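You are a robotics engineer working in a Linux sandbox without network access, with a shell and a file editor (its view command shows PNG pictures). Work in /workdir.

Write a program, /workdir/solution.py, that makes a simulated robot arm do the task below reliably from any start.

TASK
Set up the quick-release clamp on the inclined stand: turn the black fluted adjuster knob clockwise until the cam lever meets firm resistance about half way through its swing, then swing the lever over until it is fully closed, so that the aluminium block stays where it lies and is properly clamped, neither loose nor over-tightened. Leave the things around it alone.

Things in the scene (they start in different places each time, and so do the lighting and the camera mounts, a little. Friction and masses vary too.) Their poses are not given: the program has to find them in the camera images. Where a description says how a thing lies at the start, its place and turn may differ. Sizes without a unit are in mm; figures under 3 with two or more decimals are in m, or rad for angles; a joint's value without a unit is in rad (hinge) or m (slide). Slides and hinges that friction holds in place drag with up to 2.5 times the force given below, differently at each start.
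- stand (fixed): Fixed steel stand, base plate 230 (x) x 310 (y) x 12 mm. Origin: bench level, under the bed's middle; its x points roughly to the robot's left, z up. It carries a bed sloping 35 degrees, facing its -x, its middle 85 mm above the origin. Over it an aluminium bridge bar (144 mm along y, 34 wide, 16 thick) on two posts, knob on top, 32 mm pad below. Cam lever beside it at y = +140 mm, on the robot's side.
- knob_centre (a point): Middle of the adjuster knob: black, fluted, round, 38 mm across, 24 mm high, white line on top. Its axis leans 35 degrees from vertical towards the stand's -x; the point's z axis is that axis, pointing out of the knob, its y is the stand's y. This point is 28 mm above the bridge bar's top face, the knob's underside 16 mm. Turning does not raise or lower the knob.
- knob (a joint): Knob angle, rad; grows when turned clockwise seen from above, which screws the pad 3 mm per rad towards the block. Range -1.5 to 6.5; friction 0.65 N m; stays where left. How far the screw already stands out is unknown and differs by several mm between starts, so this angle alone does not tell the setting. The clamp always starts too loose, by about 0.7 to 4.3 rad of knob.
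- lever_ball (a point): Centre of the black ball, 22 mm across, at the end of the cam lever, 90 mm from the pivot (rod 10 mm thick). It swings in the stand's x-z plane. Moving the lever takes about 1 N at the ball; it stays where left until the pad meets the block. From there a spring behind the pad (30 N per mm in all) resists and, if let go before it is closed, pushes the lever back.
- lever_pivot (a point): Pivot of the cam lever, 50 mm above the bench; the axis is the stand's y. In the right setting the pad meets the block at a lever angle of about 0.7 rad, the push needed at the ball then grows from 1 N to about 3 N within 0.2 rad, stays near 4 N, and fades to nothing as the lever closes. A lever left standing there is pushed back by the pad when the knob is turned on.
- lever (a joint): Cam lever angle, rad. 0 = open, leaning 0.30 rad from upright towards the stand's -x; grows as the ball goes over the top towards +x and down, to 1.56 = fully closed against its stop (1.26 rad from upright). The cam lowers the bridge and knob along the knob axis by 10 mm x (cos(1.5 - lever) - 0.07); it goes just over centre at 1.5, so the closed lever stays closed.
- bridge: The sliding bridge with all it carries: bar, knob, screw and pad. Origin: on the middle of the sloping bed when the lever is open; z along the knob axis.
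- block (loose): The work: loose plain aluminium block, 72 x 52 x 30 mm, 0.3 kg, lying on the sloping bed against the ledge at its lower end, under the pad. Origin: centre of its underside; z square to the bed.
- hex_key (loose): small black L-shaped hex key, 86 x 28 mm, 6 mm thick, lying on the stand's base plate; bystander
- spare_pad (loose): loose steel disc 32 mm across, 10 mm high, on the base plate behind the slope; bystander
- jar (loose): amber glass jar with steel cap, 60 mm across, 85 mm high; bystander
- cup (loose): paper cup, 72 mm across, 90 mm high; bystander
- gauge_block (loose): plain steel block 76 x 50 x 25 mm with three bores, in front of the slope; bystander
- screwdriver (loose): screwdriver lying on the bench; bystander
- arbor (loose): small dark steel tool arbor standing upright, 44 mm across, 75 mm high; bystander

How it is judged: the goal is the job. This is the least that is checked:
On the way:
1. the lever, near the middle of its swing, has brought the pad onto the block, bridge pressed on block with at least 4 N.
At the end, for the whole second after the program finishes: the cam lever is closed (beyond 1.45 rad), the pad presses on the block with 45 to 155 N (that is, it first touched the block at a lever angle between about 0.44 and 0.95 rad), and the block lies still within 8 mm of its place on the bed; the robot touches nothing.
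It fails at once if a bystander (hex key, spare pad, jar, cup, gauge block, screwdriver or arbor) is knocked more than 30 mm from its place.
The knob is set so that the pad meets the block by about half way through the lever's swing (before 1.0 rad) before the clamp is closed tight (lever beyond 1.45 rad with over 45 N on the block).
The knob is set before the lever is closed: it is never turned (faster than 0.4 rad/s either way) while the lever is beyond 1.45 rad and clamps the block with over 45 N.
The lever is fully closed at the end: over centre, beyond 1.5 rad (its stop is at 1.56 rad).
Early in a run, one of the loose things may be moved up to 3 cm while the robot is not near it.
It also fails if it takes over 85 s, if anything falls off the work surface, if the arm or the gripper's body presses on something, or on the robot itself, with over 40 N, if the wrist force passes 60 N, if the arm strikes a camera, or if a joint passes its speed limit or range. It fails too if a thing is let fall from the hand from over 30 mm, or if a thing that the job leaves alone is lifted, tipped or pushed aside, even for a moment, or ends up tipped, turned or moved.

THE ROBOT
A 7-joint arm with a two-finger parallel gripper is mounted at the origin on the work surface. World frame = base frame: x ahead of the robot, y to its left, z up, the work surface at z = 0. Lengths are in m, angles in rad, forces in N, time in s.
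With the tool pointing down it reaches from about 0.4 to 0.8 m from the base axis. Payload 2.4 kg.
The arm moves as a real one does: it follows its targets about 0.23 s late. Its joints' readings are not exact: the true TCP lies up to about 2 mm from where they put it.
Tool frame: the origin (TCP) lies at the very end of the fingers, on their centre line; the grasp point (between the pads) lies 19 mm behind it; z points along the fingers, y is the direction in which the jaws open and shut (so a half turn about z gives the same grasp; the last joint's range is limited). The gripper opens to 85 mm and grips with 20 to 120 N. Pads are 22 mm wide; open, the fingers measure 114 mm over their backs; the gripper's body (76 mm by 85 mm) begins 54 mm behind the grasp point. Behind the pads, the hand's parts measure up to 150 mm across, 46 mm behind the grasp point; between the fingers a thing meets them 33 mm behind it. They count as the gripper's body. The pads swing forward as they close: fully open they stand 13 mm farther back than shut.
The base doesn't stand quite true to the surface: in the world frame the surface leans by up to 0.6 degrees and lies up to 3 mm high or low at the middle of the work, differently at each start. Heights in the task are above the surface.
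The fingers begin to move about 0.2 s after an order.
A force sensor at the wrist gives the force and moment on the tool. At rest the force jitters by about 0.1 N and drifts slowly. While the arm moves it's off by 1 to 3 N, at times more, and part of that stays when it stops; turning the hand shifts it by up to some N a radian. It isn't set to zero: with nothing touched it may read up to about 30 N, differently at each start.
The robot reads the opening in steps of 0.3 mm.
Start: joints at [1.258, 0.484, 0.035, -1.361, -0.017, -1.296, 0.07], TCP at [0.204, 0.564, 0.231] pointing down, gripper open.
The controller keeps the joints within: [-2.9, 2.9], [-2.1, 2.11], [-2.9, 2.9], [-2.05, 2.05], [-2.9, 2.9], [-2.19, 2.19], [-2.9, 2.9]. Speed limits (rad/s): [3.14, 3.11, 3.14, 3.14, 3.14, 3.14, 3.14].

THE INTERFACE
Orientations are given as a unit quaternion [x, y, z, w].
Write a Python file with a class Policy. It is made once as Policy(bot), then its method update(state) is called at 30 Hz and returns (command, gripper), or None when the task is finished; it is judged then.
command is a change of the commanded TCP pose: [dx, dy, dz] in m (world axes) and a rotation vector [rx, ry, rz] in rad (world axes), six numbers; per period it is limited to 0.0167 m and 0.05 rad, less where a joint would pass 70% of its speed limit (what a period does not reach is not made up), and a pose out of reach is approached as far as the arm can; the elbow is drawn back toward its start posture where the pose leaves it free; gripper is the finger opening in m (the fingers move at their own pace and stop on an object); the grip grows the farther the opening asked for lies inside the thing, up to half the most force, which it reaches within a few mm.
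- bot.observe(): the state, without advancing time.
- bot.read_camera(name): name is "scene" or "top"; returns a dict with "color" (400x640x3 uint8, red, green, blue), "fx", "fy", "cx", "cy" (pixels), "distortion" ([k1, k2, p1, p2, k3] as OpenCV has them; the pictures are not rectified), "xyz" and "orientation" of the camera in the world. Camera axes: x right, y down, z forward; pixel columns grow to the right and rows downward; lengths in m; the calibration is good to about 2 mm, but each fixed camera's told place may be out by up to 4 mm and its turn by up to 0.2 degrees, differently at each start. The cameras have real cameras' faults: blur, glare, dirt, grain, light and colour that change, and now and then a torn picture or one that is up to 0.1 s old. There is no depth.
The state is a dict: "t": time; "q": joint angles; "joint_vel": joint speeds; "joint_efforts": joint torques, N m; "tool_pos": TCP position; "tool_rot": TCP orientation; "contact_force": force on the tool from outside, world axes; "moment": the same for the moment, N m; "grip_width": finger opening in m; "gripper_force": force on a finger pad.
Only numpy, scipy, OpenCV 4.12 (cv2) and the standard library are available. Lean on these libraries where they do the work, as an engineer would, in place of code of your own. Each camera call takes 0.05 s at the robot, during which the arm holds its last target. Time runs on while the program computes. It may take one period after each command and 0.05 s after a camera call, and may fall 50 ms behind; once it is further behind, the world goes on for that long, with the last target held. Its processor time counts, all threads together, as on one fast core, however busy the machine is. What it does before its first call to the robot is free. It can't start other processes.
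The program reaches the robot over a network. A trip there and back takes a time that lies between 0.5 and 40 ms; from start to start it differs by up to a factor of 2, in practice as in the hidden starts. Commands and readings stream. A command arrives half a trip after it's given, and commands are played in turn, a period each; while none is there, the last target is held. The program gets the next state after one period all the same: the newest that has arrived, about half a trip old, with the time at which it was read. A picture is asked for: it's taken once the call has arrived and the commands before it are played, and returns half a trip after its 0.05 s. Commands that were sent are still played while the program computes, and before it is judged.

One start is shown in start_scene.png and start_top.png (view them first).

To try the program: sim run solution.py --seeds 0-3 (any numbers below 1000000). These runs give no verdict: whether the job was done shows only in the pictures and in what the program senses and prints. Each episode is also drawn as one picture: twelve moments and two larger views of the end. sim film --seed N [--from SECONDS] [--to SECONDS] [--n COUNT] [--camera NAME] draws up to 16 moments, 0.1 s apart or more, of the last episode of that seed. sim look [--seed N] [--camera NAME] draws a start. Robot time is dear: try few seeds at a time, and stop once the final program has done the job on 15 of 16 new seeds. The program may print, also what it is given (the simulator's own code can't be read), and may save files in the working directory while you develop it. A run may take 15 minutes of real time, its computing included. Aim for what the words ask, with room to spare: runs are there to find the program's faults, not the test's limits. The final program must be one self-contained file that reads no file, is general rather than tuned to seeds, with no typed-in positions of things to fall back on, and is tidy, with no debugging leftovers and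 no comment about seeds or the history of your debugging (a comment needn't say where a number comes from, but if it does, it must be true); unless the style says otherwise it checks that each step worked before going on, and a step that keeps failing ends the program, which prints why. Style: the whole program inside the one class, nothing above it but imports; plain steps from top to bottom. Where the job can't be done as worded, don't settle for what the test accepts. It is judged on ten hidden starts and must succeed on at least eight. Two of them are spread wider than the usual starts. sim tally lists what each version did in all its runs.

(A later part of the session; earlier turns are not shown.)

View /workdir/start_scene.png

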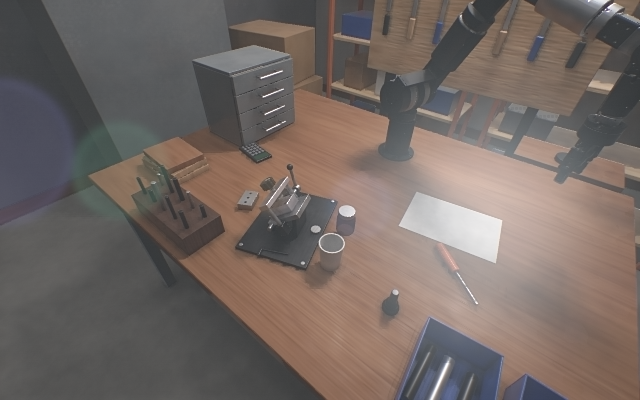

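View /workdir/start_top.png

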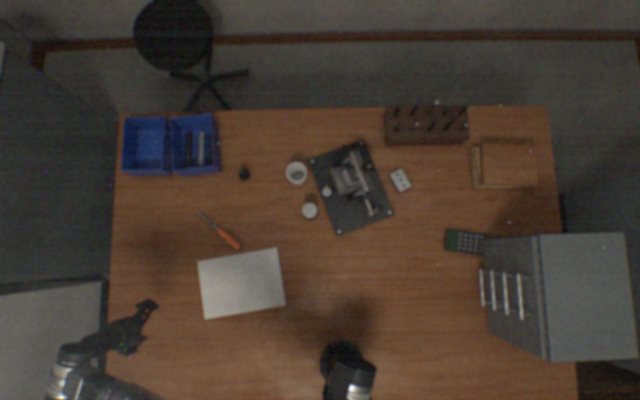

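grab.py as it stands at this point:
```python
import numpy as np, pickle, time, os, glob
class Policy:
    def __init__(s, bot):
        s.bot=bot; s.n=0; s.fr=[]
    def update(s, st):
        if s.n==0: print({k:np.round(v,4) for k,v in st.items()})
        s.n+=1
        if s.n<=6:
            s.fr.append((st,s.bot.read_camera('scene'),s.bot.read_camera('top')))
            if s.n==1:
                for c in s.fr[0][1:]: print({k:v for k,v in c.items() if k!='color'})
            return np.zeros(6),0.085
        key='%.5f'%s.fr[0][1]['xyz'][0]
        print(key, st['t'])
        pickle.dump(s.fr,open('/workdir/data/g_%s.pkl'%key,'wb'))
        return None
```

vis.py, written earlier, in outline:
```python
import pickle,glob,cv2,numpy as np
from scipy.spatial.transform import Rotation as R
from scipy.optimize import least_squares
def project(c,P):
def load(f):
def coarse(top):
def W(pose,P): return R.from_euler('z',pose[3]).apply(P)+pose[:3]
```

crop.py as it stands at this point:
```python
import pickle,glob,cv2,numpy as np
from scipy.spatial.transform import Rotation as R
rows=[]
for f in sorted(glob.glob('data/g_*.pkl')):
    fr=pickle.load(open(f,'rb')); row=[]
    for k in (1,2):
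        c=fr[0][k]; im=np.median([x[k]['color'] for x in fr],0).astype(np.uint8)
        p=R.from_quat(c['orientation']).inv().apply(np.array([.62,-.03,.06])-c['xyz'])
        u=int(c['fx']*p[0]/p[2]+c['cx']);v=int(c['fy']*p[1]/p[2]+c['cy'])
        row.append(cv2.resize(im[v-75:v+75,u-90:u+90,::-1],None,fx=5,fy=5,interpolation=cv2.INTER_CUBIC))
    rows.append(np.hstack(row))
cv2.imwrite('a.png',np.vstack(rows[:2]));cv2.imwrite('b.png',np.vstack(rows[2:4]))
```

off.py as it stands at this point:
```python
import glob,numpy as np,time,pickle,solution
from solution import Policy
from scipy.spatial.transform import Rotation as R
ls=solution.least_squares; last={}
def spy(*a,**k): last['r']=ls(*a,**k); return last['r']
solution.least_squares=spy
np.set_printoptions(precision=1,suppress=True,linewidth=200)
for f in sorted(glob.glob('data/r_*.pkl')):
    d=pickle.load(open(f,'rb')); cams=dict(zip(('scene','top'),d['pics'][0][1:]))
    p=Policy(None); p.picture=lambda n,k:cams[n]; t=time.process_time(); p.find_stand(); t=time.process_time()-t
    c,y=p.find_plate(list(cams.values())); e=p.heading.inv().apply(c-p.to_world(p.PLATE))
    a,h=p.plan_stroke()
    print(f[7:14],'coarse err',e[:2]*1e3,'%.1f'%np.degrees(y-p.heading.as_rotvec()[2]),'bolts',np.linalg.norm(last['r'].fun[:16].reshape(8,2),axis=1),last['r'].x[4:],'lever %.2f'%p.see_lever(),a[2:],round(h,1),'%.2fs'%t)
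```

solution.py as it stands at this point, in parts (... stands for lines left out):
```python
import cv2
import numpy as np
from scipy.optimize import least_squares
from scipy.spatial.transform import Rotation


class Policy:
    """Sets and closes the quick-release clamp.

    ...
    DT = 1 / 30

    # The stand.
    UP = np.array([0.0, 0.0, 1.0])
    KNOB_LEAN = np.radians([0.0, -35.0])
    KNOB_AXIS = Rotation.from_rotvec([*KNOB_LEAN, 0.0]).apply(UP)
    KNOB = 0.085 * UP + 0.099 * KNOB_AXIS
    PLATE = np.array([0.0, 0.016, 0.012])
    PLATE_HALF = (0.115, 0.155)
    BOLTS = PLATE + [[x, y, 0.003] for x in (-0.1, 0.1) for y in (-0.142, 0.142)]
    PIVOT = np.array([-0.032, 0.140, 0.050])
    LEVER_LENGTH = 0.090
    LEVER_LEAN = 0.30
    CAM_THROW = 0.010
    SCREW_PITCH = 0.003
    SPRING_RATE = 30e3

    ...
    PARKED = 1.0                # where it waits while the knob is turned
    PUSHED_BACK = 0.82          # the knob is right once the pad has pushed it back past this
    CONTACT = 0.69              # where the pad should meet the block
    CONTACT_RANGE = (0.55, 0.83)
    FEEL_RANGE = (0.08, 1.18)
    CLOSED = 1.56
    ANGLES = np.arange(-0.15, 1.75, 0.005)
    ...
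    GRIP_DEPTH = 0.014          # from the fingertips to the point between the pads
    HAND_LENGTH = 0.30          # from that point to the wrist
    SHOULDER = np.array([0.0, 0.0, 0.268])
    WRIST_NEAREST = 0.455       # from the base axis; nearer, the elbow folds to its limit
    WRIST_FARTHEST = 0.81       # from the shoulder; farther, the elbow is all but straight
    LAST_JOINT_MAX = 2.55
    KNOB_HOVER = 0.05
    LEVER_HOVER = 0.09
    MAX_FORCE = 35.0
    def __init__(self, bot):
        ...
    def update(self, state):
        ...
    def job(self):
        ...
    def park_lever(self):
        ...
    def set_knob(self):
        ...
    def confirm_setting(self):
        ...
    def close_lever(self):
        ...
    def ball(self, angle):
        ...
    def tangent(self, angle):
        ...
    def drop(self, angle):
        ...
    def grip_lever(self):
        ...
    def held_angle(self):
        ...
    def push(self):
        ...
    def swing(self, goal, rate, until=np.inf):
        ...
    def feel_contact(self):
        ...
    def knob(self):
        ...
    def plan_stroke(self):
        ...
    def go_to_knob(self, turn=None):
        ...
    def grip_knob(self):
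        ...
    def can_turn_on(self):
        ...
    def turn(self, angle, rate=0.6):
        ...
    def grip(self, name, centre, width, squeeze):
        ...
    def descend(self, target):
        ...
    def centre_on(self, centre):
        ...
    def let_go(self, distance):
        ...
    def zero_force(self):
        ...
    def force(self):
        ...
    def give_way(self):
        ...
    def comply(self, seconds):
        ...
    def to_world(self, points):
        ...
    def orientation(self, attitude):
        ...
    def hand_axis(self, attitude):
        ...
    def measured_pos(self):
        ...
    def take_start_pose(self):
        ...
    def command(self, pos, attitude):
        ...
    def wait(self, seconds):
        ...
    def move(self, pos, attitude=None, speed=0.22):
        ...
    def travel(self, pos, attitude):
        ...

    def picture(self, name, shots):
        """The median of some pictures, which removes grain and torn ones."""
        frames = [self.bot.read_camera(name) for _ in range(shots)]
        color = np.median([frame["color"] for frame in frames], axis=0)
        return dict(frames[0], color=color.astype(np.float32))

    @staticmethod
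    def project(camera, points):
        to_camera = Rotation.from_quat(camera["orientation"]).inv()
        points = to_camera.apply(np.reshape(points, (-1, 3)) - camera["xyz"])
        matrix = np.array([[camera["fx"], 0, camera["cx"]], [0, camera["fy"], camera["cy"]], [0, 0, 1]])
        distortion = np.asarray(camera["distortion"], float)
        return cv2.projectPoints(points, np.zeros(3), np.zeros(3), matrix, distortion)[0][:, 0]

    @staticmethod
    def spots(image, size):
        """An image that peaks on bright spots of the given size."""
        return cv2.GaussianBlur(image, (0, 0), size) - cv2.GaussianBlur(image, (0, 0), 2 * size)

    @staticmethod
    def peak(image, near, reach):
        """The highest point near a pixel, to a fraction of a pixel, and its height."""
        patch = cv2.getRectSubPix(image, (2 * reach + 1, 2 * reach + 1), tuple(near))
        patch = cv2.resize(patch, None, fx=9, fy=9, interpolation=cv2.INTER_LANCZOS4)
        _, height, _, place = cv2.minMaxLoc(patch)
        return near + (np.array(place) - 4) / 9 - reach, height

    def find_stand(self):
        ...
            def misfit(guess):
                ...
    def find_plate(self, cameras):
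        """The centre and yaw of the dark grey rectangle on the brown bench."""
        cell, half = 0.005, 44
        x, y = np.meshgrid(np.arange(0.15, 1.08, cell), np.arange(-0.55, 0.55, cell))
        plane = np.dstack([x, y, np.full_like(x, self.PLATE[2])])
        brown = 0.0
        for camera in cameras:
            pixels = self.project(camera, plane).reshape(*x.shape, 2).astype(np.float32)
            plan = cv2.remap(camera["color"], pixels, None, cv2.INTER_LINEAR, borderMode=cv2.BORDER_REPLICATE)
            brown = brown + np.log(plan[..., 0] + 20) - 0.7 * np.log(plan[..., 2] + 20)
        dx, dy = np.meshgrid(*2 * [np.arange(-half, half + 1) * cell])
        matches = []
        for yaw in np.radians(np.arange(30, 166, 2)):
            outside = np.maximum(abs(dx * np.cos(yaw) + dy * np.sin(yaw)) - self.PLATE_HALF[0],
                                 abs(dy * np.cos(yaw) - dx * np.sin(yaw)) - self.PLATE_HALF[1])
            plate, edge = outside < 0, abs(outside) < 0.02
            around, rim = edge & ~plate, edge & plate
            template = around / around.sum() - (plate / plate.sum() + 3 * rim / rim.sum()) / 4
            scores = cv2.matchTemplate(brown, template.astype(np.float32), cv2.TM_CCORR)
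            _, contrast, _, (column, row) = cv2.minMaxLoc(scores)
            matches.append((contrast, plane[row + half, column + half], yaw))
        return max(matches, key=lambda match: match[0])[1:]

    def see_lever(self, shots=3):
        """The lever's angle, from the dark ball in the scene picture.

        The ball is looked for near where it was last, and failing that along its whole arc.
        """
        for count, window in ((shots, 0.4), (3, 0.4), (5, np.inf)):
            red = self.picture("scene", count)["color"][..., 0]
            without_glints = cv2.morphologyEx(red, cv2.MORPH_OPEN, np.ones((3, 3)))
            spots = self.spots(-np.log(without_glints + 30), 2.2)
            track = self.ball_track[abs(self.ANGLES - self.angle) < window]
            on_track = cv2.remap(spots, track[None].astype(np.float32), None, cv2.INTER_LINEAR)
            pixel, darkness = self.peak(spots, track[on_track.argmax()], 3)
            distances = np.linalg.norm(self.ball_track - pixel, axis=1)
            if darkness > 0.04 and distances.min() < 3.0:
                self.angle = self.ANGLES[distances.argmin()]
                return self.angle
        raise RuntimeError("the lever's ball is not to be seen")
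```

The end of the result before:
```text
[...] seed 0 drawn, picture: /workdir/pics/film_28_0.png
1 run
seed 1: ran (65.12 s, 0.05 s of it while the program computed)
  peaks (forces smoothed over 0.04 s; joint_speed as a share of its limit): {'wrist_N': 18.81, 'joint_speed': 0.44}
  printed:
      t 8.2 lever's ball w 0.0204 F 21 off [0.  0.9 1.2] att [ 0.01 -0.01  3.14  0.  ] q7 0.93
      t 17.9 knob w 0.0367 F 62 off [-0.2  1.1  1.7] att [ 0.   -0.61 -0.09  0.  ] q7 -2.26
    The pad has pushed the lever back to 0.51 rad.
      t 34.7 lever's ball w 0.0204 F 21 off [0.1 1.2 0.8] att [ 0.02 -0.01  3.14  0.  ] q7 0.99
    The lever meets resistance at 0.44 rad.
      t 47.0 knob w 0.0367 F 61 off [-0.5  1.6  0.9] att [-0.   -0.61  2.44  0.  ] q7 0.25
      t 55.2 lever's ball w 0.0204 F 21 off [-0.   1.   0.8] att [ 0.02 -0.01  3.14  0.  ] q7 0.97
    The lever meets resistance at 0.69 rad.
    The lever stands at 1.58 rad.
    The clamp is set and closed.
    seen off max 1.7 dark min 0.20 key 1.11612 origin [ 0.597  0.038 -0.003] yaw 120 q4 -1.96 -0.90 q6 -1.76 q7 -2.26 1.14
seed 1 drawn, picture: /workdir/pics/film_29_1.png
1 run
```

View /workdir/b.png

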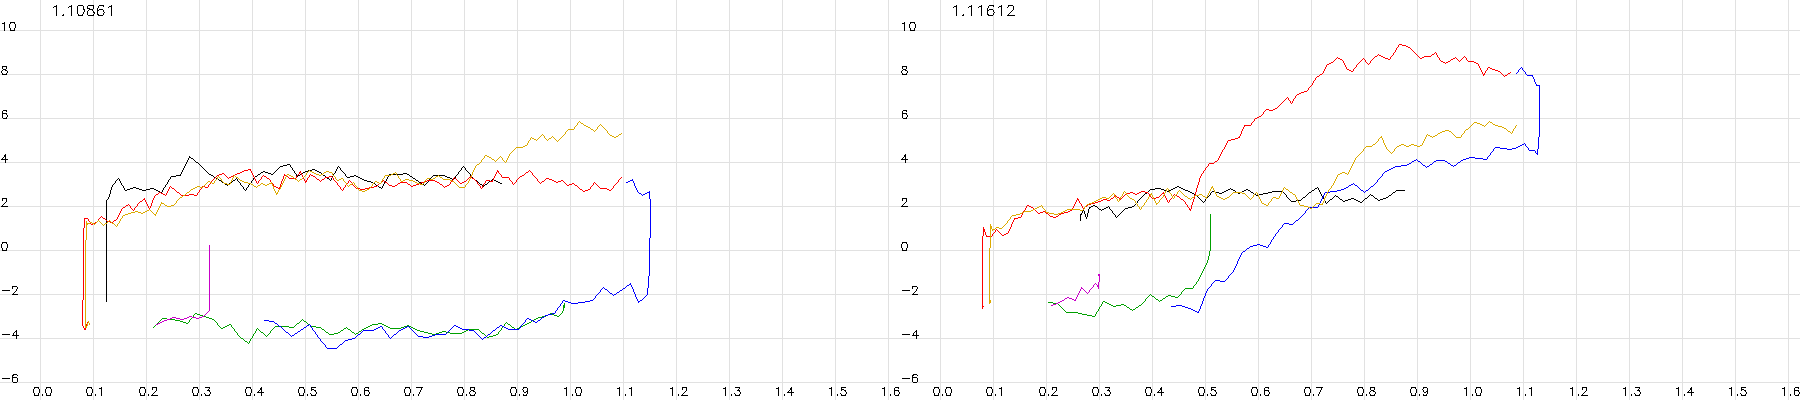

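```bash
cd /workdir; sim run solution.py --seeds 100-107; sim run solution.py --seeds 108-115; sim tally
```

```text
seed 100: ran (41.75 s)
  peaks (forces smoothed over 0.04 s; joint_speed as a share of its limit): {'wrist_N': 16.93, 'joint_speed': 0.47}
  printed:
    The pad has pushed the lever back to 0.79 rad.
    The lever meets resistance at 0.67 rad.
    The lever stands at 1.54 rad.
    The clamp is set and closed.
seed 101: ran (15.62 s, 0.12 s of it while the program computed)
  peaks (forces smoothed over 0.04 s; joint_speed as a share of its limit): {'wrist_N': 1.31, 'joint_speed': 0.24}
  printed:
    Stopped: the lever's ball could not be gripped
seed 102: ran (46.13 s)
  peaks (forces smoothed over 0.04 s; joint_speed as a share of its limit): {'wrist_N': 19.89, 'joint_speed': 0.48}
  printed:
    The pad has pushed the lever back to 0.78 rad.
    The lever meets resistance at 0.70 rad.
    The lever stands at 1.59 rad.
    The clamp is set and closed.
seed 103: ran (43.18 s, 0.06 s of it while the program computed)
  peaks (forces smoothed over 0.04 s; joint_speed as a share of its limit): {'wrist_N': 15.21, 'joint_speed': 0.48}
  printed:
    The pad has pushed the lever back to 0.80 rad.
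    The lever meets resistance at 0.71 rad.
    The lever stands at 1.59 rad.
    The clamp is set and closed.
seed 104: ran (46.03 s)
  peaks (forces smoothed over 0.04 s; joint_speed as a share of its limit): {'wrist_N': 21.04, 'joint_speed': 0.5}
  printed:
    The pad has pushed the lever back to 0.80 rad.
    The lever meets resistance at 0.66 rad.
    The lever stands at 1.60 rad.
    The clamp is set and closed.
seed 105: ran (45.38 s, 0.05 s of it while the program computed)
  peaks (forces smoothed over 0.04 s; joint_speed as a share of its limit): {'wrist_N': 17.21, 'joint_speed': 0.46}
  printed:
    The pad has pushed the lever back to 0.77 rad.
    The lever meets resistance at 0.64 rad.
    The lever stands at 1.58 rad.
    The clamp is set and closed.
seed 106: ran (41.43 s)
  peaks (forces smoothed over 0.04 s; joint_speed as a share of its limit): {'wrist_N': 17.04, 'joint_speed': 0.46}
  printed:
    The pad has pushed the lever back to 0.79 rad.
    The lever meets resistance at 0.70 rad.
    The lever stands at 1.56 rad.
    The clamp is set and closed.
seed 107: ran (45.18 s, 0.05 s of it while the program computed)
  peaks (forces smoothed over 0.04 s; joint_speed as a share of its limit): {'wrist_N': 17.19, 'joint_speed': 0.43}
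  printed:
    The pad has pushed the lever back to 0.78 rad.
    The lever meets resistance at 0.71 rad.
    The lever stands at 1.58 rad.
    The clamp is set and closed.
seed 100 drawn, picture: /workdir/pics/film_37_100.png
seed 101 drawn, picture: /workdir/pics/film_37_101.png
seed 102 drawn, picture: /workdir/pics/film_37_102.png
seed 103 drawn, picture: /workdir/pics/film_37_103.png
seed 104 drawn, picture: /workdir/pics/film_37_104.png
seed 105 drawn, picture: /workdir/pics/film_37_105.png
seed 106 drawn, picture: /workdir/pics/film_37_106.png
seed 107 drawn, picture: /workdir/pics/film_37_107.png
8 run
seed 108: ran (43.48 s, 0.07 s of it while the program computed)
  peaks (forces smoothed over 0.04 s; joint_speed as a share of its limit): {'wrist_N': 15.86, 'joint_speed': 0.45}
  printed:
    The pad has pushed the lever back to 0.78 rad.
    The lever meets resistance at 0.66 rad.
    The lever stands at 1.59 rad.
    The clamp is set and closed.
seed 109: ran (44.99 s, 0.06 s of it while the program computed)
  peaks (forces smoothed over 0.04 s; joint_speed as a share of its limit): {'wrist_N': 19.66, 'joint_speed': 0.49}
  printed:
    The pad has pushed the lever back to 0.80 rad.
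    The lever meets resistance at 0.70 rad.
    The lever stands at 1.62 rad.
    The clamp is set and closed.
seed 110: ran (41.9 s)
  peaks (forces smoothed over 0.04 s; joint_speed as a share of its limit): {'wrist_N': 23.49, 'joint_speed': 0.49}
  printed:
    The pad has pushed the lever back to 0.79 rad.
    The lever meets resistance at 0.67 rad.
    The lever stands at 1.61 rad.
    The clamp is set and closed.
seed 111: ran (15.3 s, 0.1 s of it while the program computed)
  peaks (forces smoothed over 0.04 s; joint_speed as a share of its limit): {'wrist_N': 1.3, 'joint_speed': 0.23}
  printed:
    Stopped: the lever's ball could not be gripped
seed 112: ran (46.18 s, 0.06 s of it while the program computed)
  peaks (forces smoothed over 0.04 s; joint_speed as a share of its limit): {'wrist_N': 17.95, 'joint_speed': 0.5}
  printed:
    The pad has pushed the lever back to 0.80 rad.
    The lever meets resistance at 0.68 rad.
    The lever stands at 1.57 rad.
    The clamp is set and closed.
seed 113: ran (40.66 s)
  peaks (forces smoothed over 0.04 s; joint_speed as a share of its limit): {'wrist_N': 18.18, 'joint_speed': 0.47}
  printed:
    The pad has pushed the lever back to 0.76 rad.
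    The lever meets resistance at 0.63 rad.
    The lever stands at 1.61 rad.
    The clamp is set and closed.
seed 114: ran (44.07 s)
  peaks (forces smoothed over 0.04 s; joint_speed as a share of its limit): {'wrist_N': 16.77, 'joint_speed': 0.46}
  printed:
    The pad has pushed the lever back to 0.78 rad.
    The lever meets resistance at 0.68 rad.
    The lever stands at 1.57 rad.
    The clamp is set and closed.
seed 115: ran (42.38 s, 0.05 s of it while the program computed)
  peaks (forces smoothed over 0.04 s; joint_speed as a share of its limit): {'wrist_N': 18.56, 'joint_speed': 0.42}
  printed:
    The pad has pushed the lever back to 0.79 rad.
    The lever meets resistance at 0.65 rad.
    The lever stands at 1.57 rad.
    The clamp is set and closed.
seed 108 drawn, picture: /workdir/pics/film_45_108.png
seed 109 drawn, picture: /workdir/pics/film_45_109.png
seed 110 drawn, picture: /workdir/pics/film_45_110.png
seed 111 drawn, picture: /workdir/pics/film_45_111.png
seed 112 drawn, picture: /workdir/pics/film_45_112.png
seed 113 drawn, picture: /workdir/pics/film_45_113.png
seed 114 drawn, picture: /workdir/pics/film_45_114.png
seed 115 drawn, picture: /workdir/pics/film_45_115.png
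8 run
version 1, grab.py: 10 runs, on seeds 0-9; peak wrist force 0 N, highest fall 0 mm, largest shift of a thing to be left alone 0 mm
version 2, dev.py: 1 runs, on seeds 0; peak wrist force 30 N, highest fall 0 mm, largest shift of a thing to be left alone 0 mm
version 3, dbg.py: 4 runs, on seeds 0-3; peak wrist force 32 N, highest fall 0 mm, largest shift of a thing to be left alone 0 mm
version 4, dbg.py: 6 runs, on seeds 4-9; peak wrist force 25 N, highest fall 0 mm, largest shift of a thing to be left alone 0 mm
version 5, dbg.py: 6 runs, on seeds 9,11,22,25,40,42; peak wrist force 19 N, highest fall 0 mm, largest shift of a thing to be left alone 0 mm
version 6, loose.py: 1 runs, on seeds 0; peak wrist force 21 N, highest fall 0 mm, largest shift of a thing to be left alone 0 mm
version 7, tight.py: 1 runs, on seeds 1; peak wrist force 19 N, highest fall 0 mm, largest shift of a thing to be left alone 0 mm
version 8, solution.py as it stands: 16 runs, on seeds 100-115; peak wrist force 24 N, highest fall 0 mm, largest shift of a thing to be left alone 0 mm
```

View /workdir/pics/film_37_101.png

View /workdir/pics/film_45_111.png

```bash
cd /workdir; sim run grab.py --seeds 101,111 | grep -E '^    1\.'
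```

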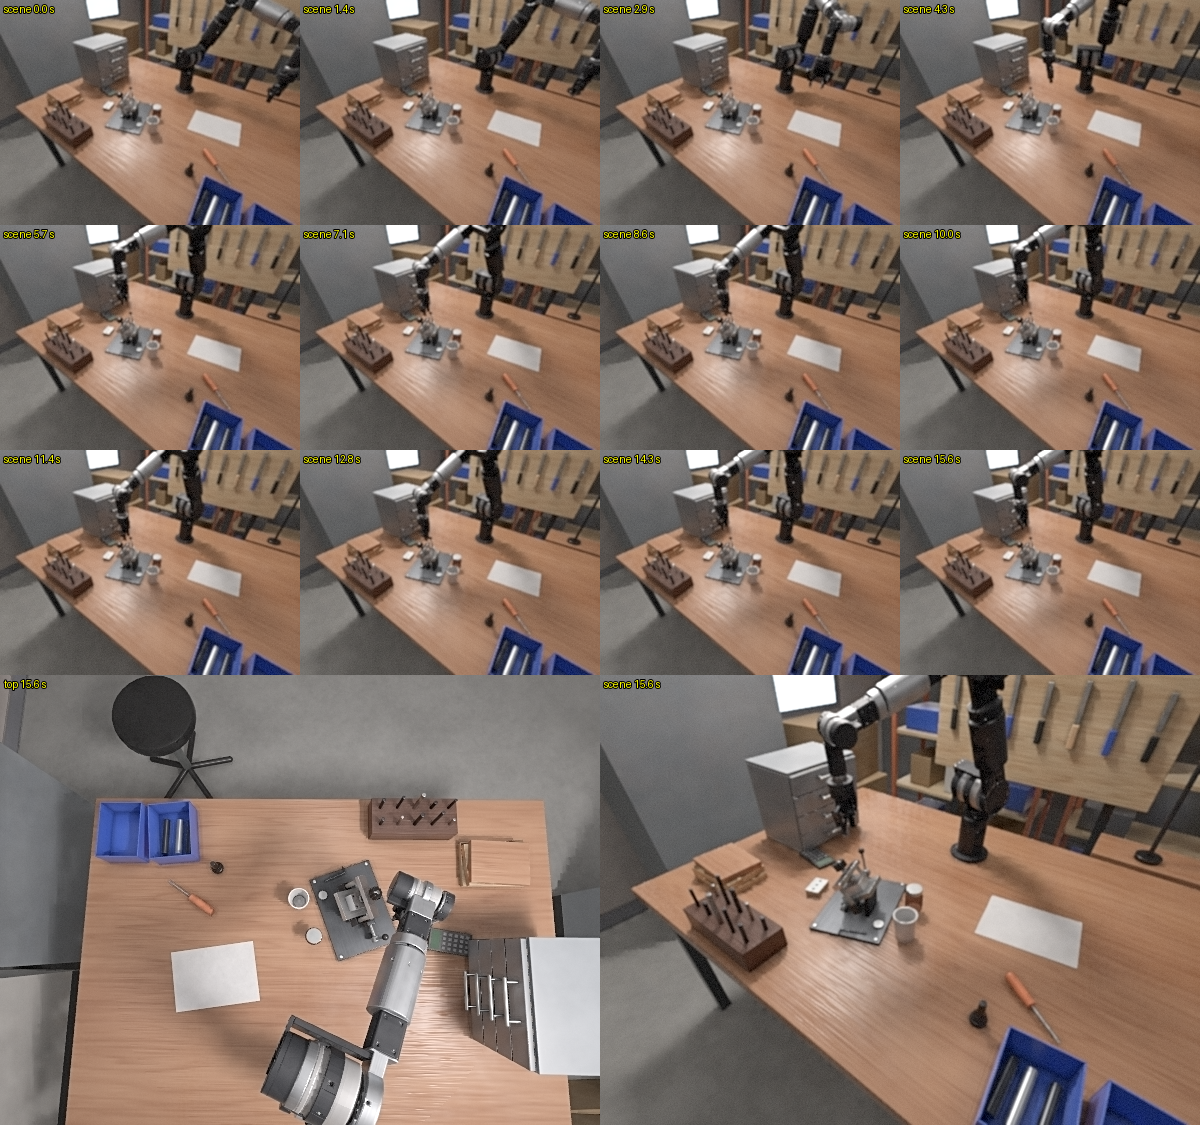

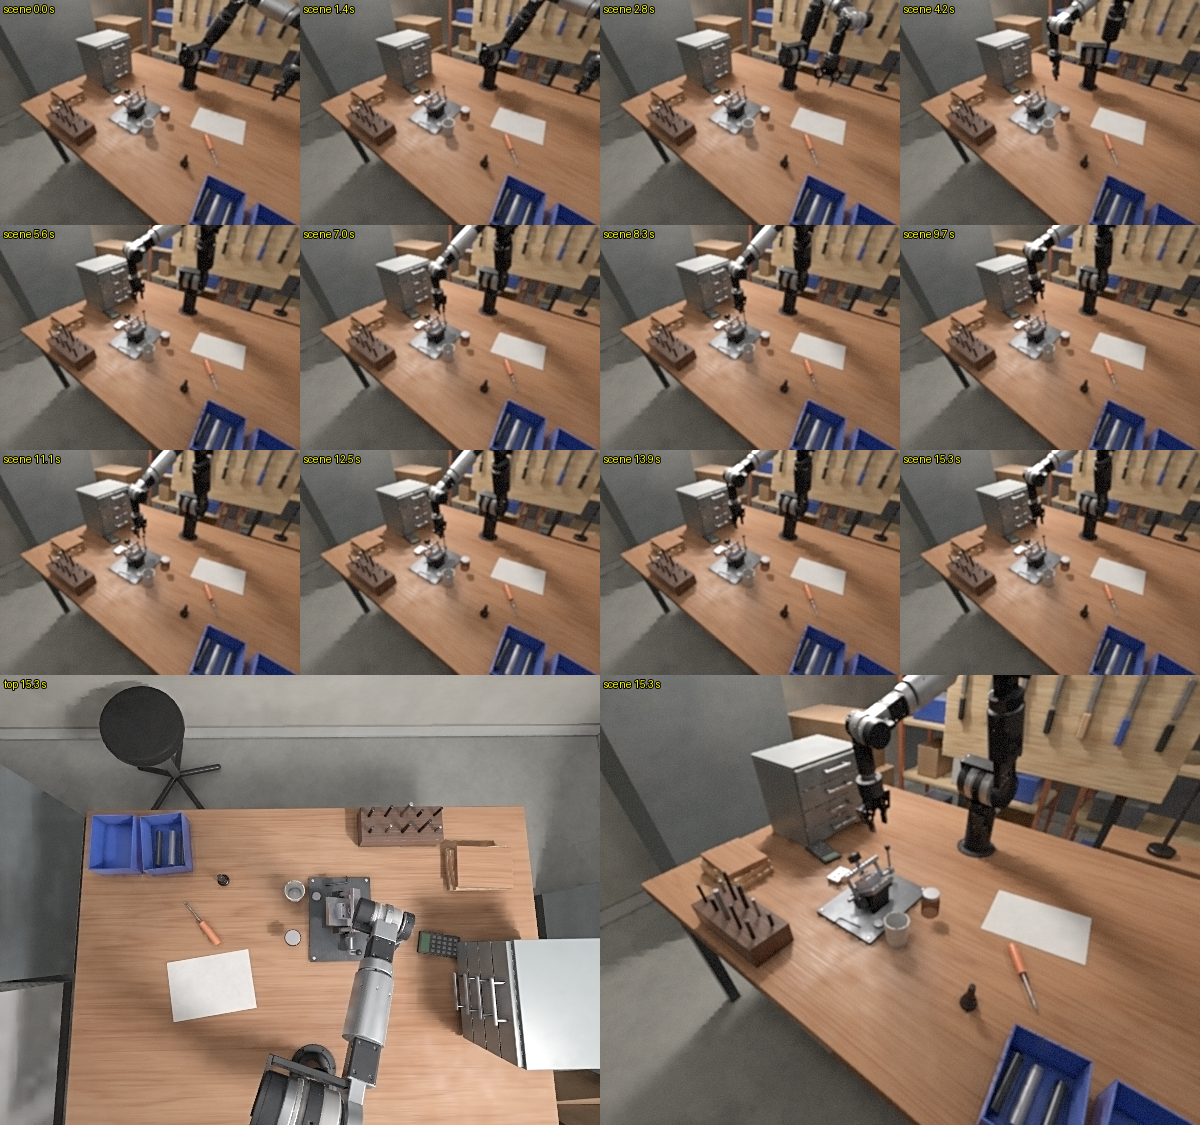

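```text
    1.13205 0.9917
    1.12246 1.0167
```

```bash
cd /workdir; cat > pv.py <<'E'
from vis import *
from solution import Policy
p=Policy(None); rows=[]
for k in ('1.13205','1.12246','1.14303'):
    cams=load('data/g_%s.pkl'%k); print(p.find_plate(cams),p.find_plate(cams[1:]),p.find_plate(cams[:1]))
    x,y=np.meshgrid(np.arange(.3,.9,.002),np.arange(-.4,.3,.002)); pl=np.dstack([x,y,0*x+.012]); row=[]
    for c in cams:
        im=cv2.remap(c['color'],project(c,pl).reshape(*x.shape,2).astype(np.float32),None,cv2.INTER_LINEAR)
        row.append(im[...,::-1].astype(np.uint8))
        for f in (np.log(im[...,0]+20)-.7*np.log(im[...,2]+20),(im[...,0]-im[...,2])/(im.sum(2)+30)):
            row.append(cv2.cvtColor(cv2.normalize(f,None,0,255,cv2.NORM_MINMAX).astype(np.uint8),cv2.COLOR_GRAY2BGR))
    rows.append(np.hstack(row))
cv2.imwrite('a.png',np.vstack(rows))
E
python3 pv.py
```

View /workdir/a.png

```text
(array([ 0.53 , -0.13 ,  0.012]), np.float64(1.9198621771937625)) (array([ 0.53 , -0.13 ,  0.012]), np.float64(1.9198621771937625)) (array([ 0.545, -0.125,  0.012]), np.float64(1.9198621771937625))
(array([ 0.52 , -0.115,  0.012]), np.float64(1.53588974175501)) (array([ 0.52 , -0.115,  0.012]), np.float64(1.53588974175501)) (array([ 0.525, -0.105,  0.012]), np.float64(1.53588974175501))
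(array([0.6  , 0.12 , 0.012]), np.float64(2.059488517353309)) (array([0.595, 0.115, 0.012]), np.float64(2.059488517353309)) (array([0.605, 0.12 , 0.012]), np.float64(2.059488517353309))
```

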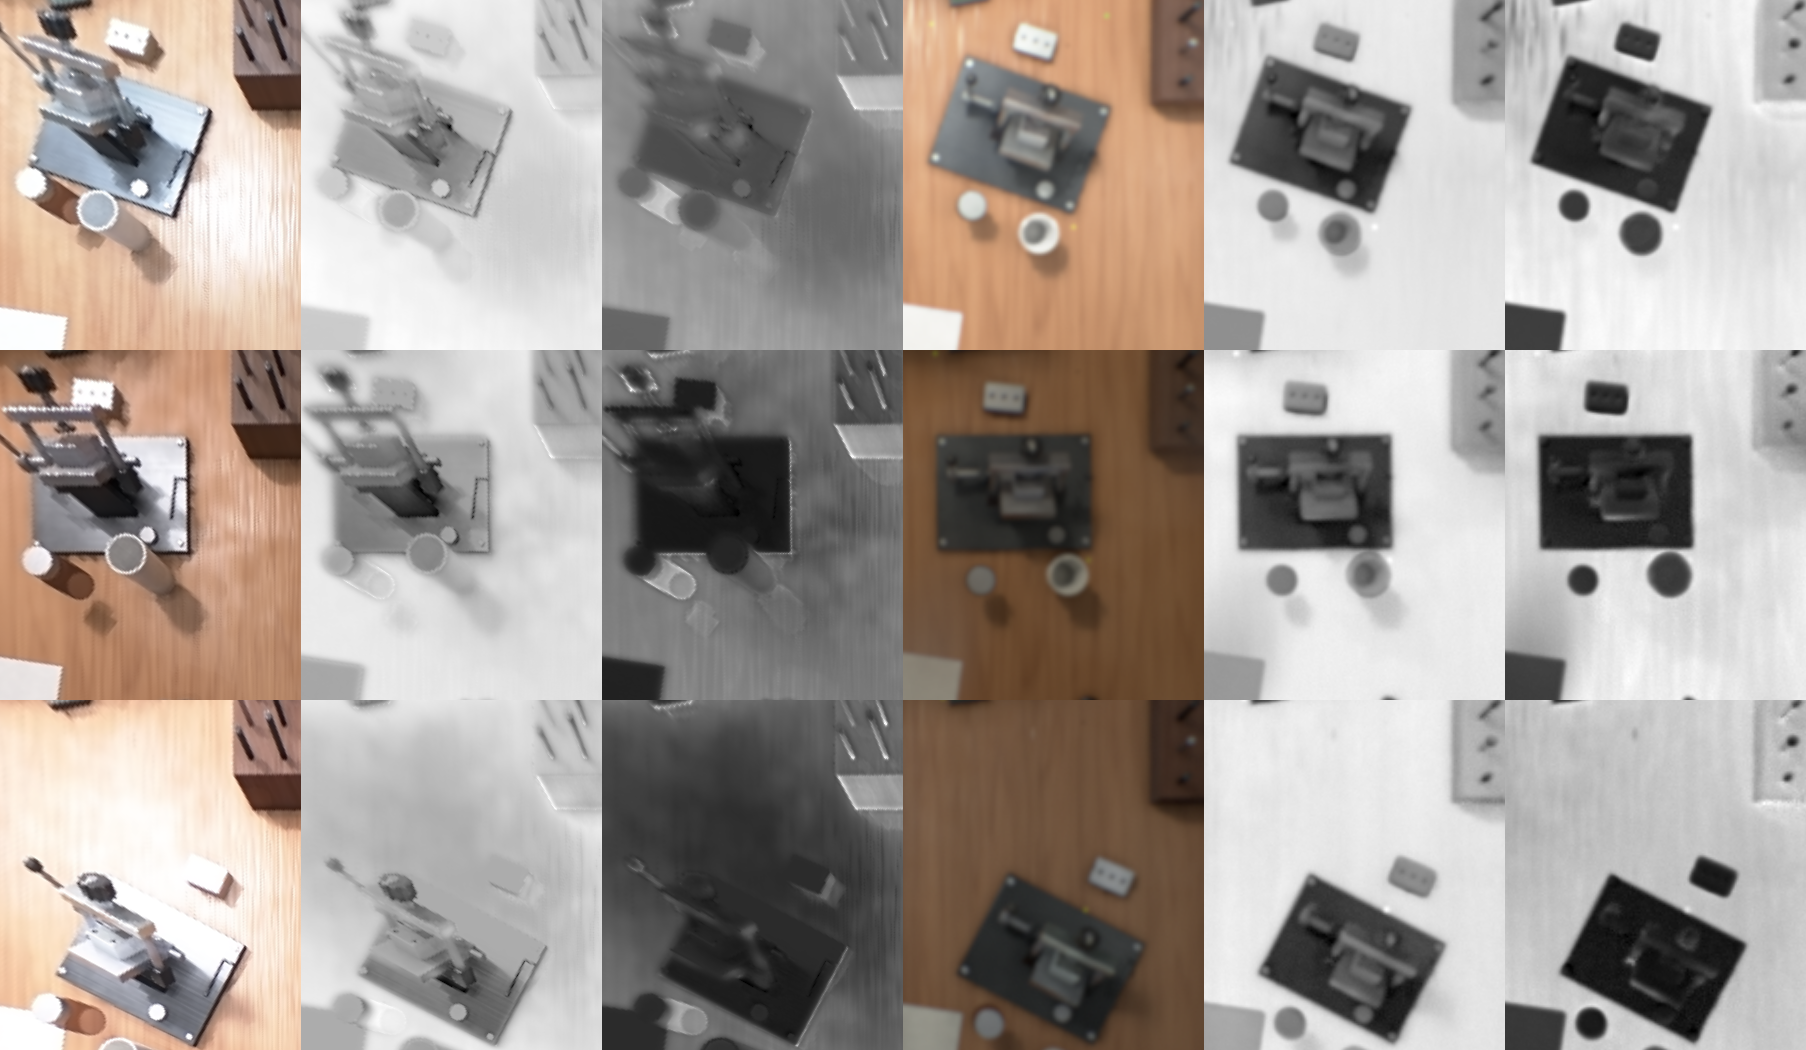

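```bash
cd /workdir; cat > pv2.py <<'E'
from vis import *
import solution,sys
from solution import Policy
ls=solution.least_squares; last={}
def spy(*a,**k): last['r']=ls(*a,**k); return last['r']
solution.least_squares=spy
np.set_printoptions(precision=3,suppress=True,linewidth=200); rows=[]
for k in ('1.13205','1.12246'):
    cams=dict(zip(('scene','top'),load('data/g_%s.pkl'%k)))
    p=Policy(None); p.picture=lambda n,k:cams[n]; p.find_stand()
    print(last['r'].x,np.linalg.norm(last['r'].fun[:16].reshape(8,2),axis=1),p.see_lever())
    sc=cams['scene']; c0=project(sc,p.to_world([0,0,.06]))[0].astype(int)-[60,60]
    t=cv2.resize(sc['color'][c0[1]:c0[1]+120,c0[0]:c0[0]+120,::-1].astype(np.uint8),None,fx=7,fy=7,interpolation=cv2.INTER_CUBIC)
    for u in list(p.ball_track[::20])+list(project(sc,p.to_world(p.BOLTS))): cv2.circle(t,tuple(((u-c0)*7+3).astype(int).tolist()),3,(0,255,0),1)
    rows.append(t)
cv2.imwrite('a.png',np.hstack(rows))
E
python3 pv2.py
```

View /workdir/a.png

```text
[ 0.559 -0.127 -0.     1.913  6.365 -0.053 -0.015  3.049] [ 2.575  5.522 18.217  6.804  0.526  0.353  0.406  0.358] -0.029999999999999888
[ 0.538 -0.115 -0.001  1.563  3.375  2.623  0.919  0.315] [ 0.58   5.911 20.057  4.718  0.486  0.256  0.184  0.517] 0.06000000000000019
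```

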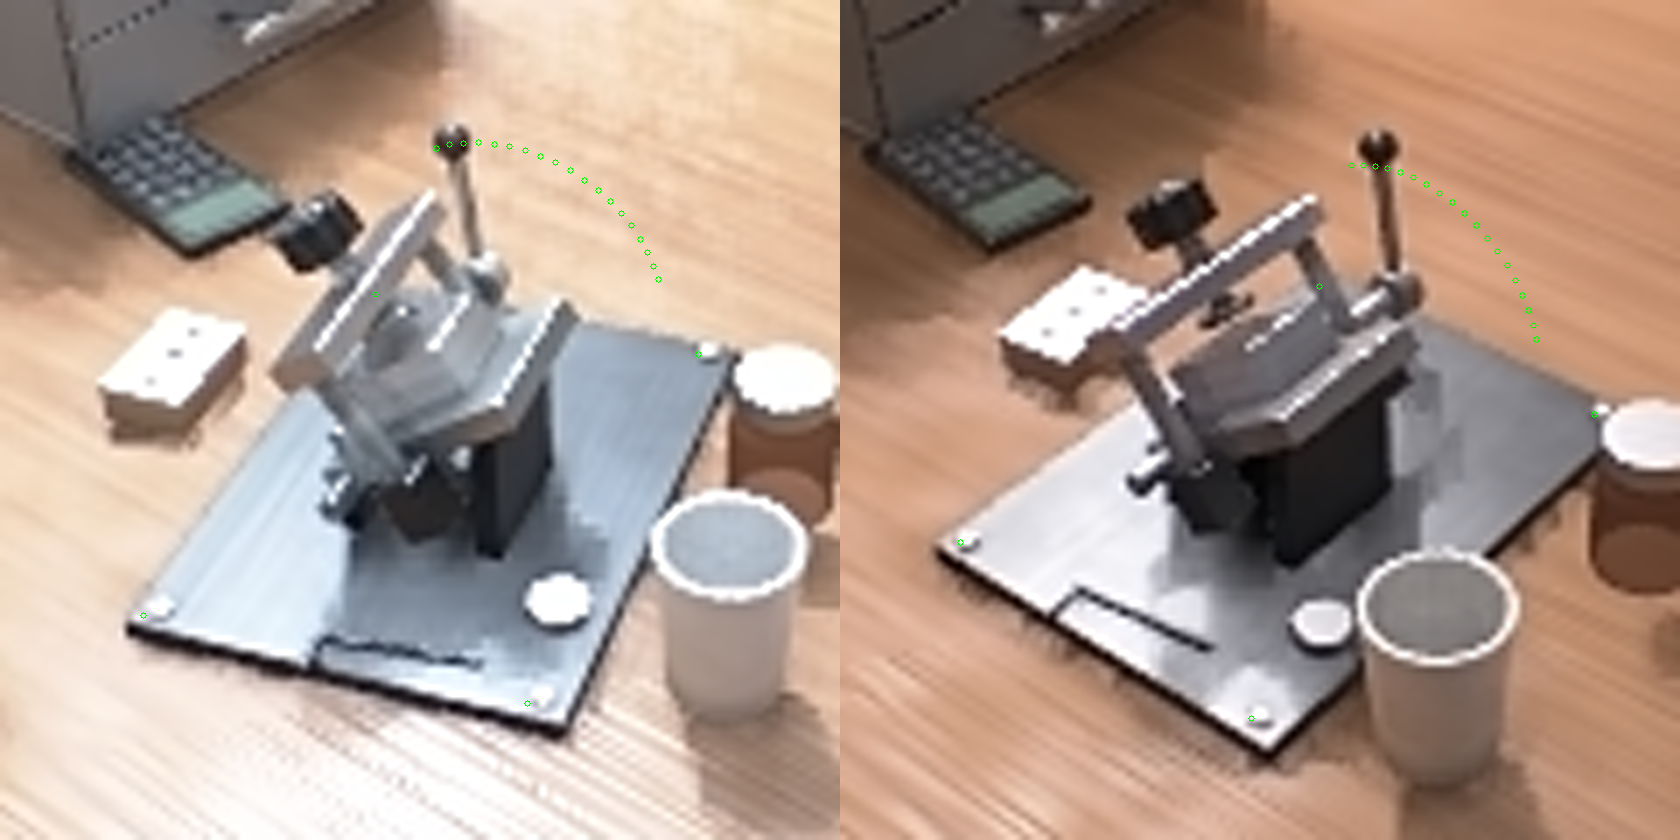

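```bash
cd /workdir; cp solution.py v8.py; python3 - <<'E'
s=open('solution.py').read()
def rep(a,b):
    global s
    assert s.count(a)==1,a; s=s.replace(a,b)
rep("    BOLTS = PLATE + [[x, y, 0.003] for x in (-0.1, 0.1) for y in (-0.142, 0.142)]\n","")
rep("PLATE_HALF = (0.115, 0.155)","PLATE_HALF = np.array([0.115, 0.155, 0.0])")
a=s.index("    @staticmethod\n    def spots"); b=s.index("        dx, dy = np.meshgrid(*2")
s=s[:a]+'''    def brownness(self, camera, points):
        """How much a grid of world points looks like the wooden bench rather than like steel."""
        pixels = self.project(camera, points).reshape(*points.shape[:2], 2).astype(np.float32)
        color = cv2.remap(camera["color"], pixels, None, cv2.INTER_LINEAR, borderMode=cv2.BORDER_REPLICATE)
        return np.log(color[..., 0] + 20) - 0.7 * np.log(color[..., 2] + 20)

    def find_stand(self):
        """Find the base plate, then fit its outline in each camera; the two must agree."""
        for _ in range(3):
            scene, top = self.picture("scene", 5), self.picture("top", 5)
            rough = self.find_plate([scene, top])
            in_scene, scene_share = self.fit_outline(scene, rough)
            in_top, top_share = self.fit_outline(top, rough)
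            apart = in_scene - in_top
            if min(scene_share, top_share) > 0.35 and np.hypot(*apart[:2]) < 0.025 and abs(apart[2]) < 0.06:
                # The ball is watched in the scene picture, so its track rests on that picture alone.
                self.place_stand(in_scene)
                self.ball_track = self.project(scene, self.to_world(self.ball(self.ANGLES)))
                self.place_stand(in_top + 0.4 * apart)
                return
        raise RuntimeError("the stand was not found")

    def place_stand(self, plate_pose):
        x, y, yaw = plate_pose
        self.heading = Rotation.from_euler("z", yaw)
        self.origin = np.array([x, y, self.PLATE[2]]) - self.heading.apply(self.PLATE)

    def find_plate(self, cameras):
        """The rough pose (x, y, yaw) of the grey rectangle on the brown bench."""
        cell, half = 0.005, 44
        x, y = np.meshgrid(np.arange(0.15, 1.08, cell), np.arange(-0.55, 0.55, cell))
        plane = np.dstack([x, y, np.full_like(x, self.PLATE[2])])
        brown = sum(self.brownness(camera, plane) for camera in cameras)
'''+s[b:]
rep('''            matches.append((contrast, plane[row + half, column + half], yaw))
        return max(matches, key=lambda match: match[0])[1:]
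''','''            matches.append((contrast, *plane[row + half, column + half, :2], yaw))
        return np.array(max(matches)[1:])

    def fit_outline(self, camera, pose):
        """Fit the plate's pose to its edges in one picture; also returns the share that fits."""
        outward = np.repeat([[1.0, 0, 0], [0, 1.0, 0], [-1.0, 0, 0], [0, -1.0, 0]], 25, axis=0)
        along = np.cross(self.UP, outward) * np.tile(np.linspace(-0.9, 0.9, 25), 4)[:, None]
        edge = (outward + along) * self.PLATE_HALF
        for reach in (0.022, 0.010):
            heading = Rotation.from_euler("z", pose[2])
            points, normals = heading.apply(edge) + [*pose[:2], 0.0], heading.apply(outward)
            # A side that faces the camera meets the bench at its foot, the others at their top.
            points[np.sum((camera["xyz"] - points) * normals, axis=1) < 0, 2] = self.PLATE[2]
            offsets = np.arange(-reach, reach, 0.0005)
            profiles = self.brownness(camera, points[:, None] + offsets[:, None] * normals[:, None])
            slopes = gaussian_filter1d(profiles, 4, axis=1, order=1, mode="nearest")
            found = offsets[slopes.argmax(axis=1)]
            weights = np.clip(slopes.max(axis=1) / np.median(slopes.max(axis=1)), 0.0, 1.0)
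            # The unknowns: a shift, a turn, and how much blur has swollen the outline.
            terms = np.column_stack([normals[:, :2], np.cross(edge, outward)[:, 2], np.ones(len(edge))])
            change = np.zeros(4)
            for loss in ("soft_l1", "cauchy"):
                change = least_squares(lambda c: weights * (terms @ c - found) / 0.001, change, loss=loss).x
            pose = pose + change[:3]
        return pose, np.mean(abs(terms @ change - found) < 0.002)
''')
rep("from scipy.optimize","from scipy.ndimage import gaussian_filter1d\nfrom scipy.optimize")
rep('''            without_glints = cv2.morphologyEx(red, cv2.MORPH_OPEN, np.ones((3, 3)))
            spots = self.spots(-np.log(without_glints + 30), 2.2)
''','''            without_glints = np.log(cv2.morphologyEx(red, cv2.MORPH_OPEN, np.ones((3, 3))) + 30)
            spots = cv2.GaussianBlur(without_glints, (0, 0), 4.4) - cv2.GaussianBlur(without_glints, (0, 0), 2.2)
''')
rep("    def see_lever(",'''    @staticmethod
    def peak(image, near, reach):
        """The highest point near a pixel, to a fraction of a pixel, and its height."""
        patch = cv2.getRectSubPix(image, (2 * reach + 1, 2 * reach + 1), tuple(near))
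        patch = cv2.resize(patch, None, fx=9, fy=9, interpolation=cv2.INTER_LANCZOS4)
        _, height, _, place = cv2.minMaxLoc(patch)
        return near + (np.array(place) - 4) / 9 - reach, height

    def see_lever(''')
open('solution.py','w').write(s)
E
cat > off.py <<'E'
import glob,numpy as np,time,pickle,sys
from solution import Policy
from vis import load
np.set_printoptions(precision=1,suppress=True,linewidth=200)
F={f[7:14]:f for f in glob.glob('data/g_*.pkl')}; F.update({f[7:14]:f for f in glob.glob('data/r_*.pkl')})
for k,f in sorted(F.items()):
    d=pickle.load(open(f,'rb')) if 'r_' in f else None
    cams=dict(zip(('scene','top'),d['pics'][0][1:] if d else load(f)))
    p=Policy(None); p.picture=lambda n,k:cams[n]; fits=[]; fo=p.fit_outline; p.fit_outline=lambda c,q:(fits.append(fo(c,q)),fits[-1])[1]
    pk=[]; p.peak=lambda *a:(pk.append(Policy.peak(*a)),pk[-1])[1]
    try: p.find_stand()
    except RuntimeError as e: print(k,e,fits[:2]); continue
    a=p.see_lever(); ap=fits[0][0]-fits[1][0]
    s='%s share %.2f %.2f apart %s %.1fdeg lever %.2f off %.1f'%(k,fits[0][1],fits[1][1],ap[:2]*1e3,np.degrees(ap[2]),a,np.linalg.norm(p.ball_track-pk[-1][0],axis=1).min())
    if d and 'track' in d and d['pics'][-1][3]>1.4:
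        e=np.linalg.norm(p.ball_track-d['pics'][-1][2],axis=1); s+=' closed %.3f (was %.3f) off %.1f'%(p.ANGLES[e.argmin()],d['pics'][-1][3],e.min())
        s+=' touch-corrected origin: %s (was %s) dyaw %.1f'%(p.heading.inv().apply(d['origin']-p.origin)*1e3,p.heading.inv().apply(d['origin']-d['origin0'])*1e3,np.degrees(d['yaw']-p.heading.as_rotvec()[2]))
    print(s)
E
python3 off.py
```

```text
1.10000 share 0.75 0.84 apart [-2.6  1.2] -0.4deg lever 0.13 off 0.8 closed 1.560 (was 1.560) off 0.5 touch-corrected origin: [ 0.7 -2.1  1.7] (was [ 0.9 -0.5  0.6]) dyaw -0.1
1.10080 share 0.67 0.87 apart [ 3.6 -0.1] 0.1deg lever 0.22 off 1.5 closed 1.610 (was 1.610) off 0.7 touch-corrected origin: [-0.3 -4.1 -0.6] (was [ 0.4 -2.5  0.1]) dyaw 0.1
1.10861 share 0.73 0.89 apart [-11.5  -3.6] 0.3deg lever 0.14 off 0.8 closed 1.550 (was 1.545) off 0.1 touch-corrected origin: [ 2.4 -2.4  1.2] (was [ 1.6 -2.7  1. ]) dyaw -0.2
1.10955 share 0.78 0.95 apart [-2.4 -1.8] 0.2deg lever 0.06 off 1.1 closed 1.585 (was 1.580) off 0.5 touch-corrected origin: [ 0.3 -1.9  2.2] (was [2.  2.2 1.4]) dyaw -0.1
1.11399 share 0.62 0.96 apart [ 3.3 -1.8] 0.0deg lever 0.24 off 1.3 closed 1.570 (was 1.560) off 0.4 touch-corrected origin: [ 0.9 -1.9 -1.4] (was [0.2 0.1 0.1]) dyaw 0.0
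1.11482 share 0.74 0.93 apart [1.6 0.9] -0.2deg lever 0.17 off 0.6 closed 1.560 (was 1.555) off 0.1 touch-corrected origin: [-0.2 -4.3  0.1] (was [ 0.3 -2.1  0.1]) dyaw -0.3
1.11612 share 0.87 0.96 apart [ 7.6 -3.6] -0.1deg lever 0.28 off 1.6 closed 1.585 (was 1.580) off 0.7 touch-corrected origin: [-1.7 -1.9 -2.5] (was [-0.1  1.  -0.1]) dyaw -0.0
1.11985 share 0.74 0.91 apart [1.6 3.7] 0.1deg lever 0.05 off 1.6
1.12195 share 0.76 0.93 apart [-6.2  2.3] 0.1deg lever 0.04 off 1.6 closed 1.605 (was 1.575) off 0.4 touch-corrected origin: [ 2.  -1.1 -1.6] (was [ 0.2 -1.1  0.1]) dyaw 0.1
1.12212 share 0.72 0.91 apart [ 0.9 -1.3] -0.2deg lever 0.09 off 0.9 closed 1.580 (was 1.570) off 0.2 touch-corrected origin: [-2.  -6.  -1.8] (was [-0.  -4.  -0.1]) dyaw -0.1
1.12246 share 0.60 0.99 apart [-3.7  0.4] -0.7deg lever 0.24 off 0.9
1.12478 share 0.80 0.93 apart [-0.2  5.7] 0.1deg lever 0.15 off 1.1 closed 1.605 (was 1.580) off 0.2 touch-corrected origin: [ 1.4 -5.1 -1. ] (was [-0.4 -2.4 -0.3]) dyaw 0.1
1.12716 share 0.68 0.90 apart [-5.1  5.3] 0.3deg lever 0.06 off 1.9
1.12900 share 0.61 0.96 apart [-1.9  0.2] 0.3deg lever 0.15 off 0.6 closed 1.570 (was 1.560) off 0.3 touch-corrected origin: [ 2.3 -5.9  0.2] (was [ 2.1 -5.7  1.4]) dyaw 0.0
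1.13205 share 0.68 0.95 apart [1.3 1.3] -0.0deg lever 0.18 off 1.5
1.13572 share 0.69 0.96 apart [8.3 6.2] -0.2deg lever 0.07 off 1.0 closed 1.555 (was 1.540) off 0.4 touch-corrected origin: [ 3.3 -5.8 -0.6] (was [0.6 0.5 0.6]) dyaw -0.1
1.14303 share 0.59 0.91 apart [2.3 2.6] 0.5deg lever 0.16 off 1.3 closed 1.620 (was 1.585) off 0.3 touch-corrected origin: [ 1.3 -0.7 -1.8] (was [ 1.1 -2.1  0.7]) dyaw 0.4
```

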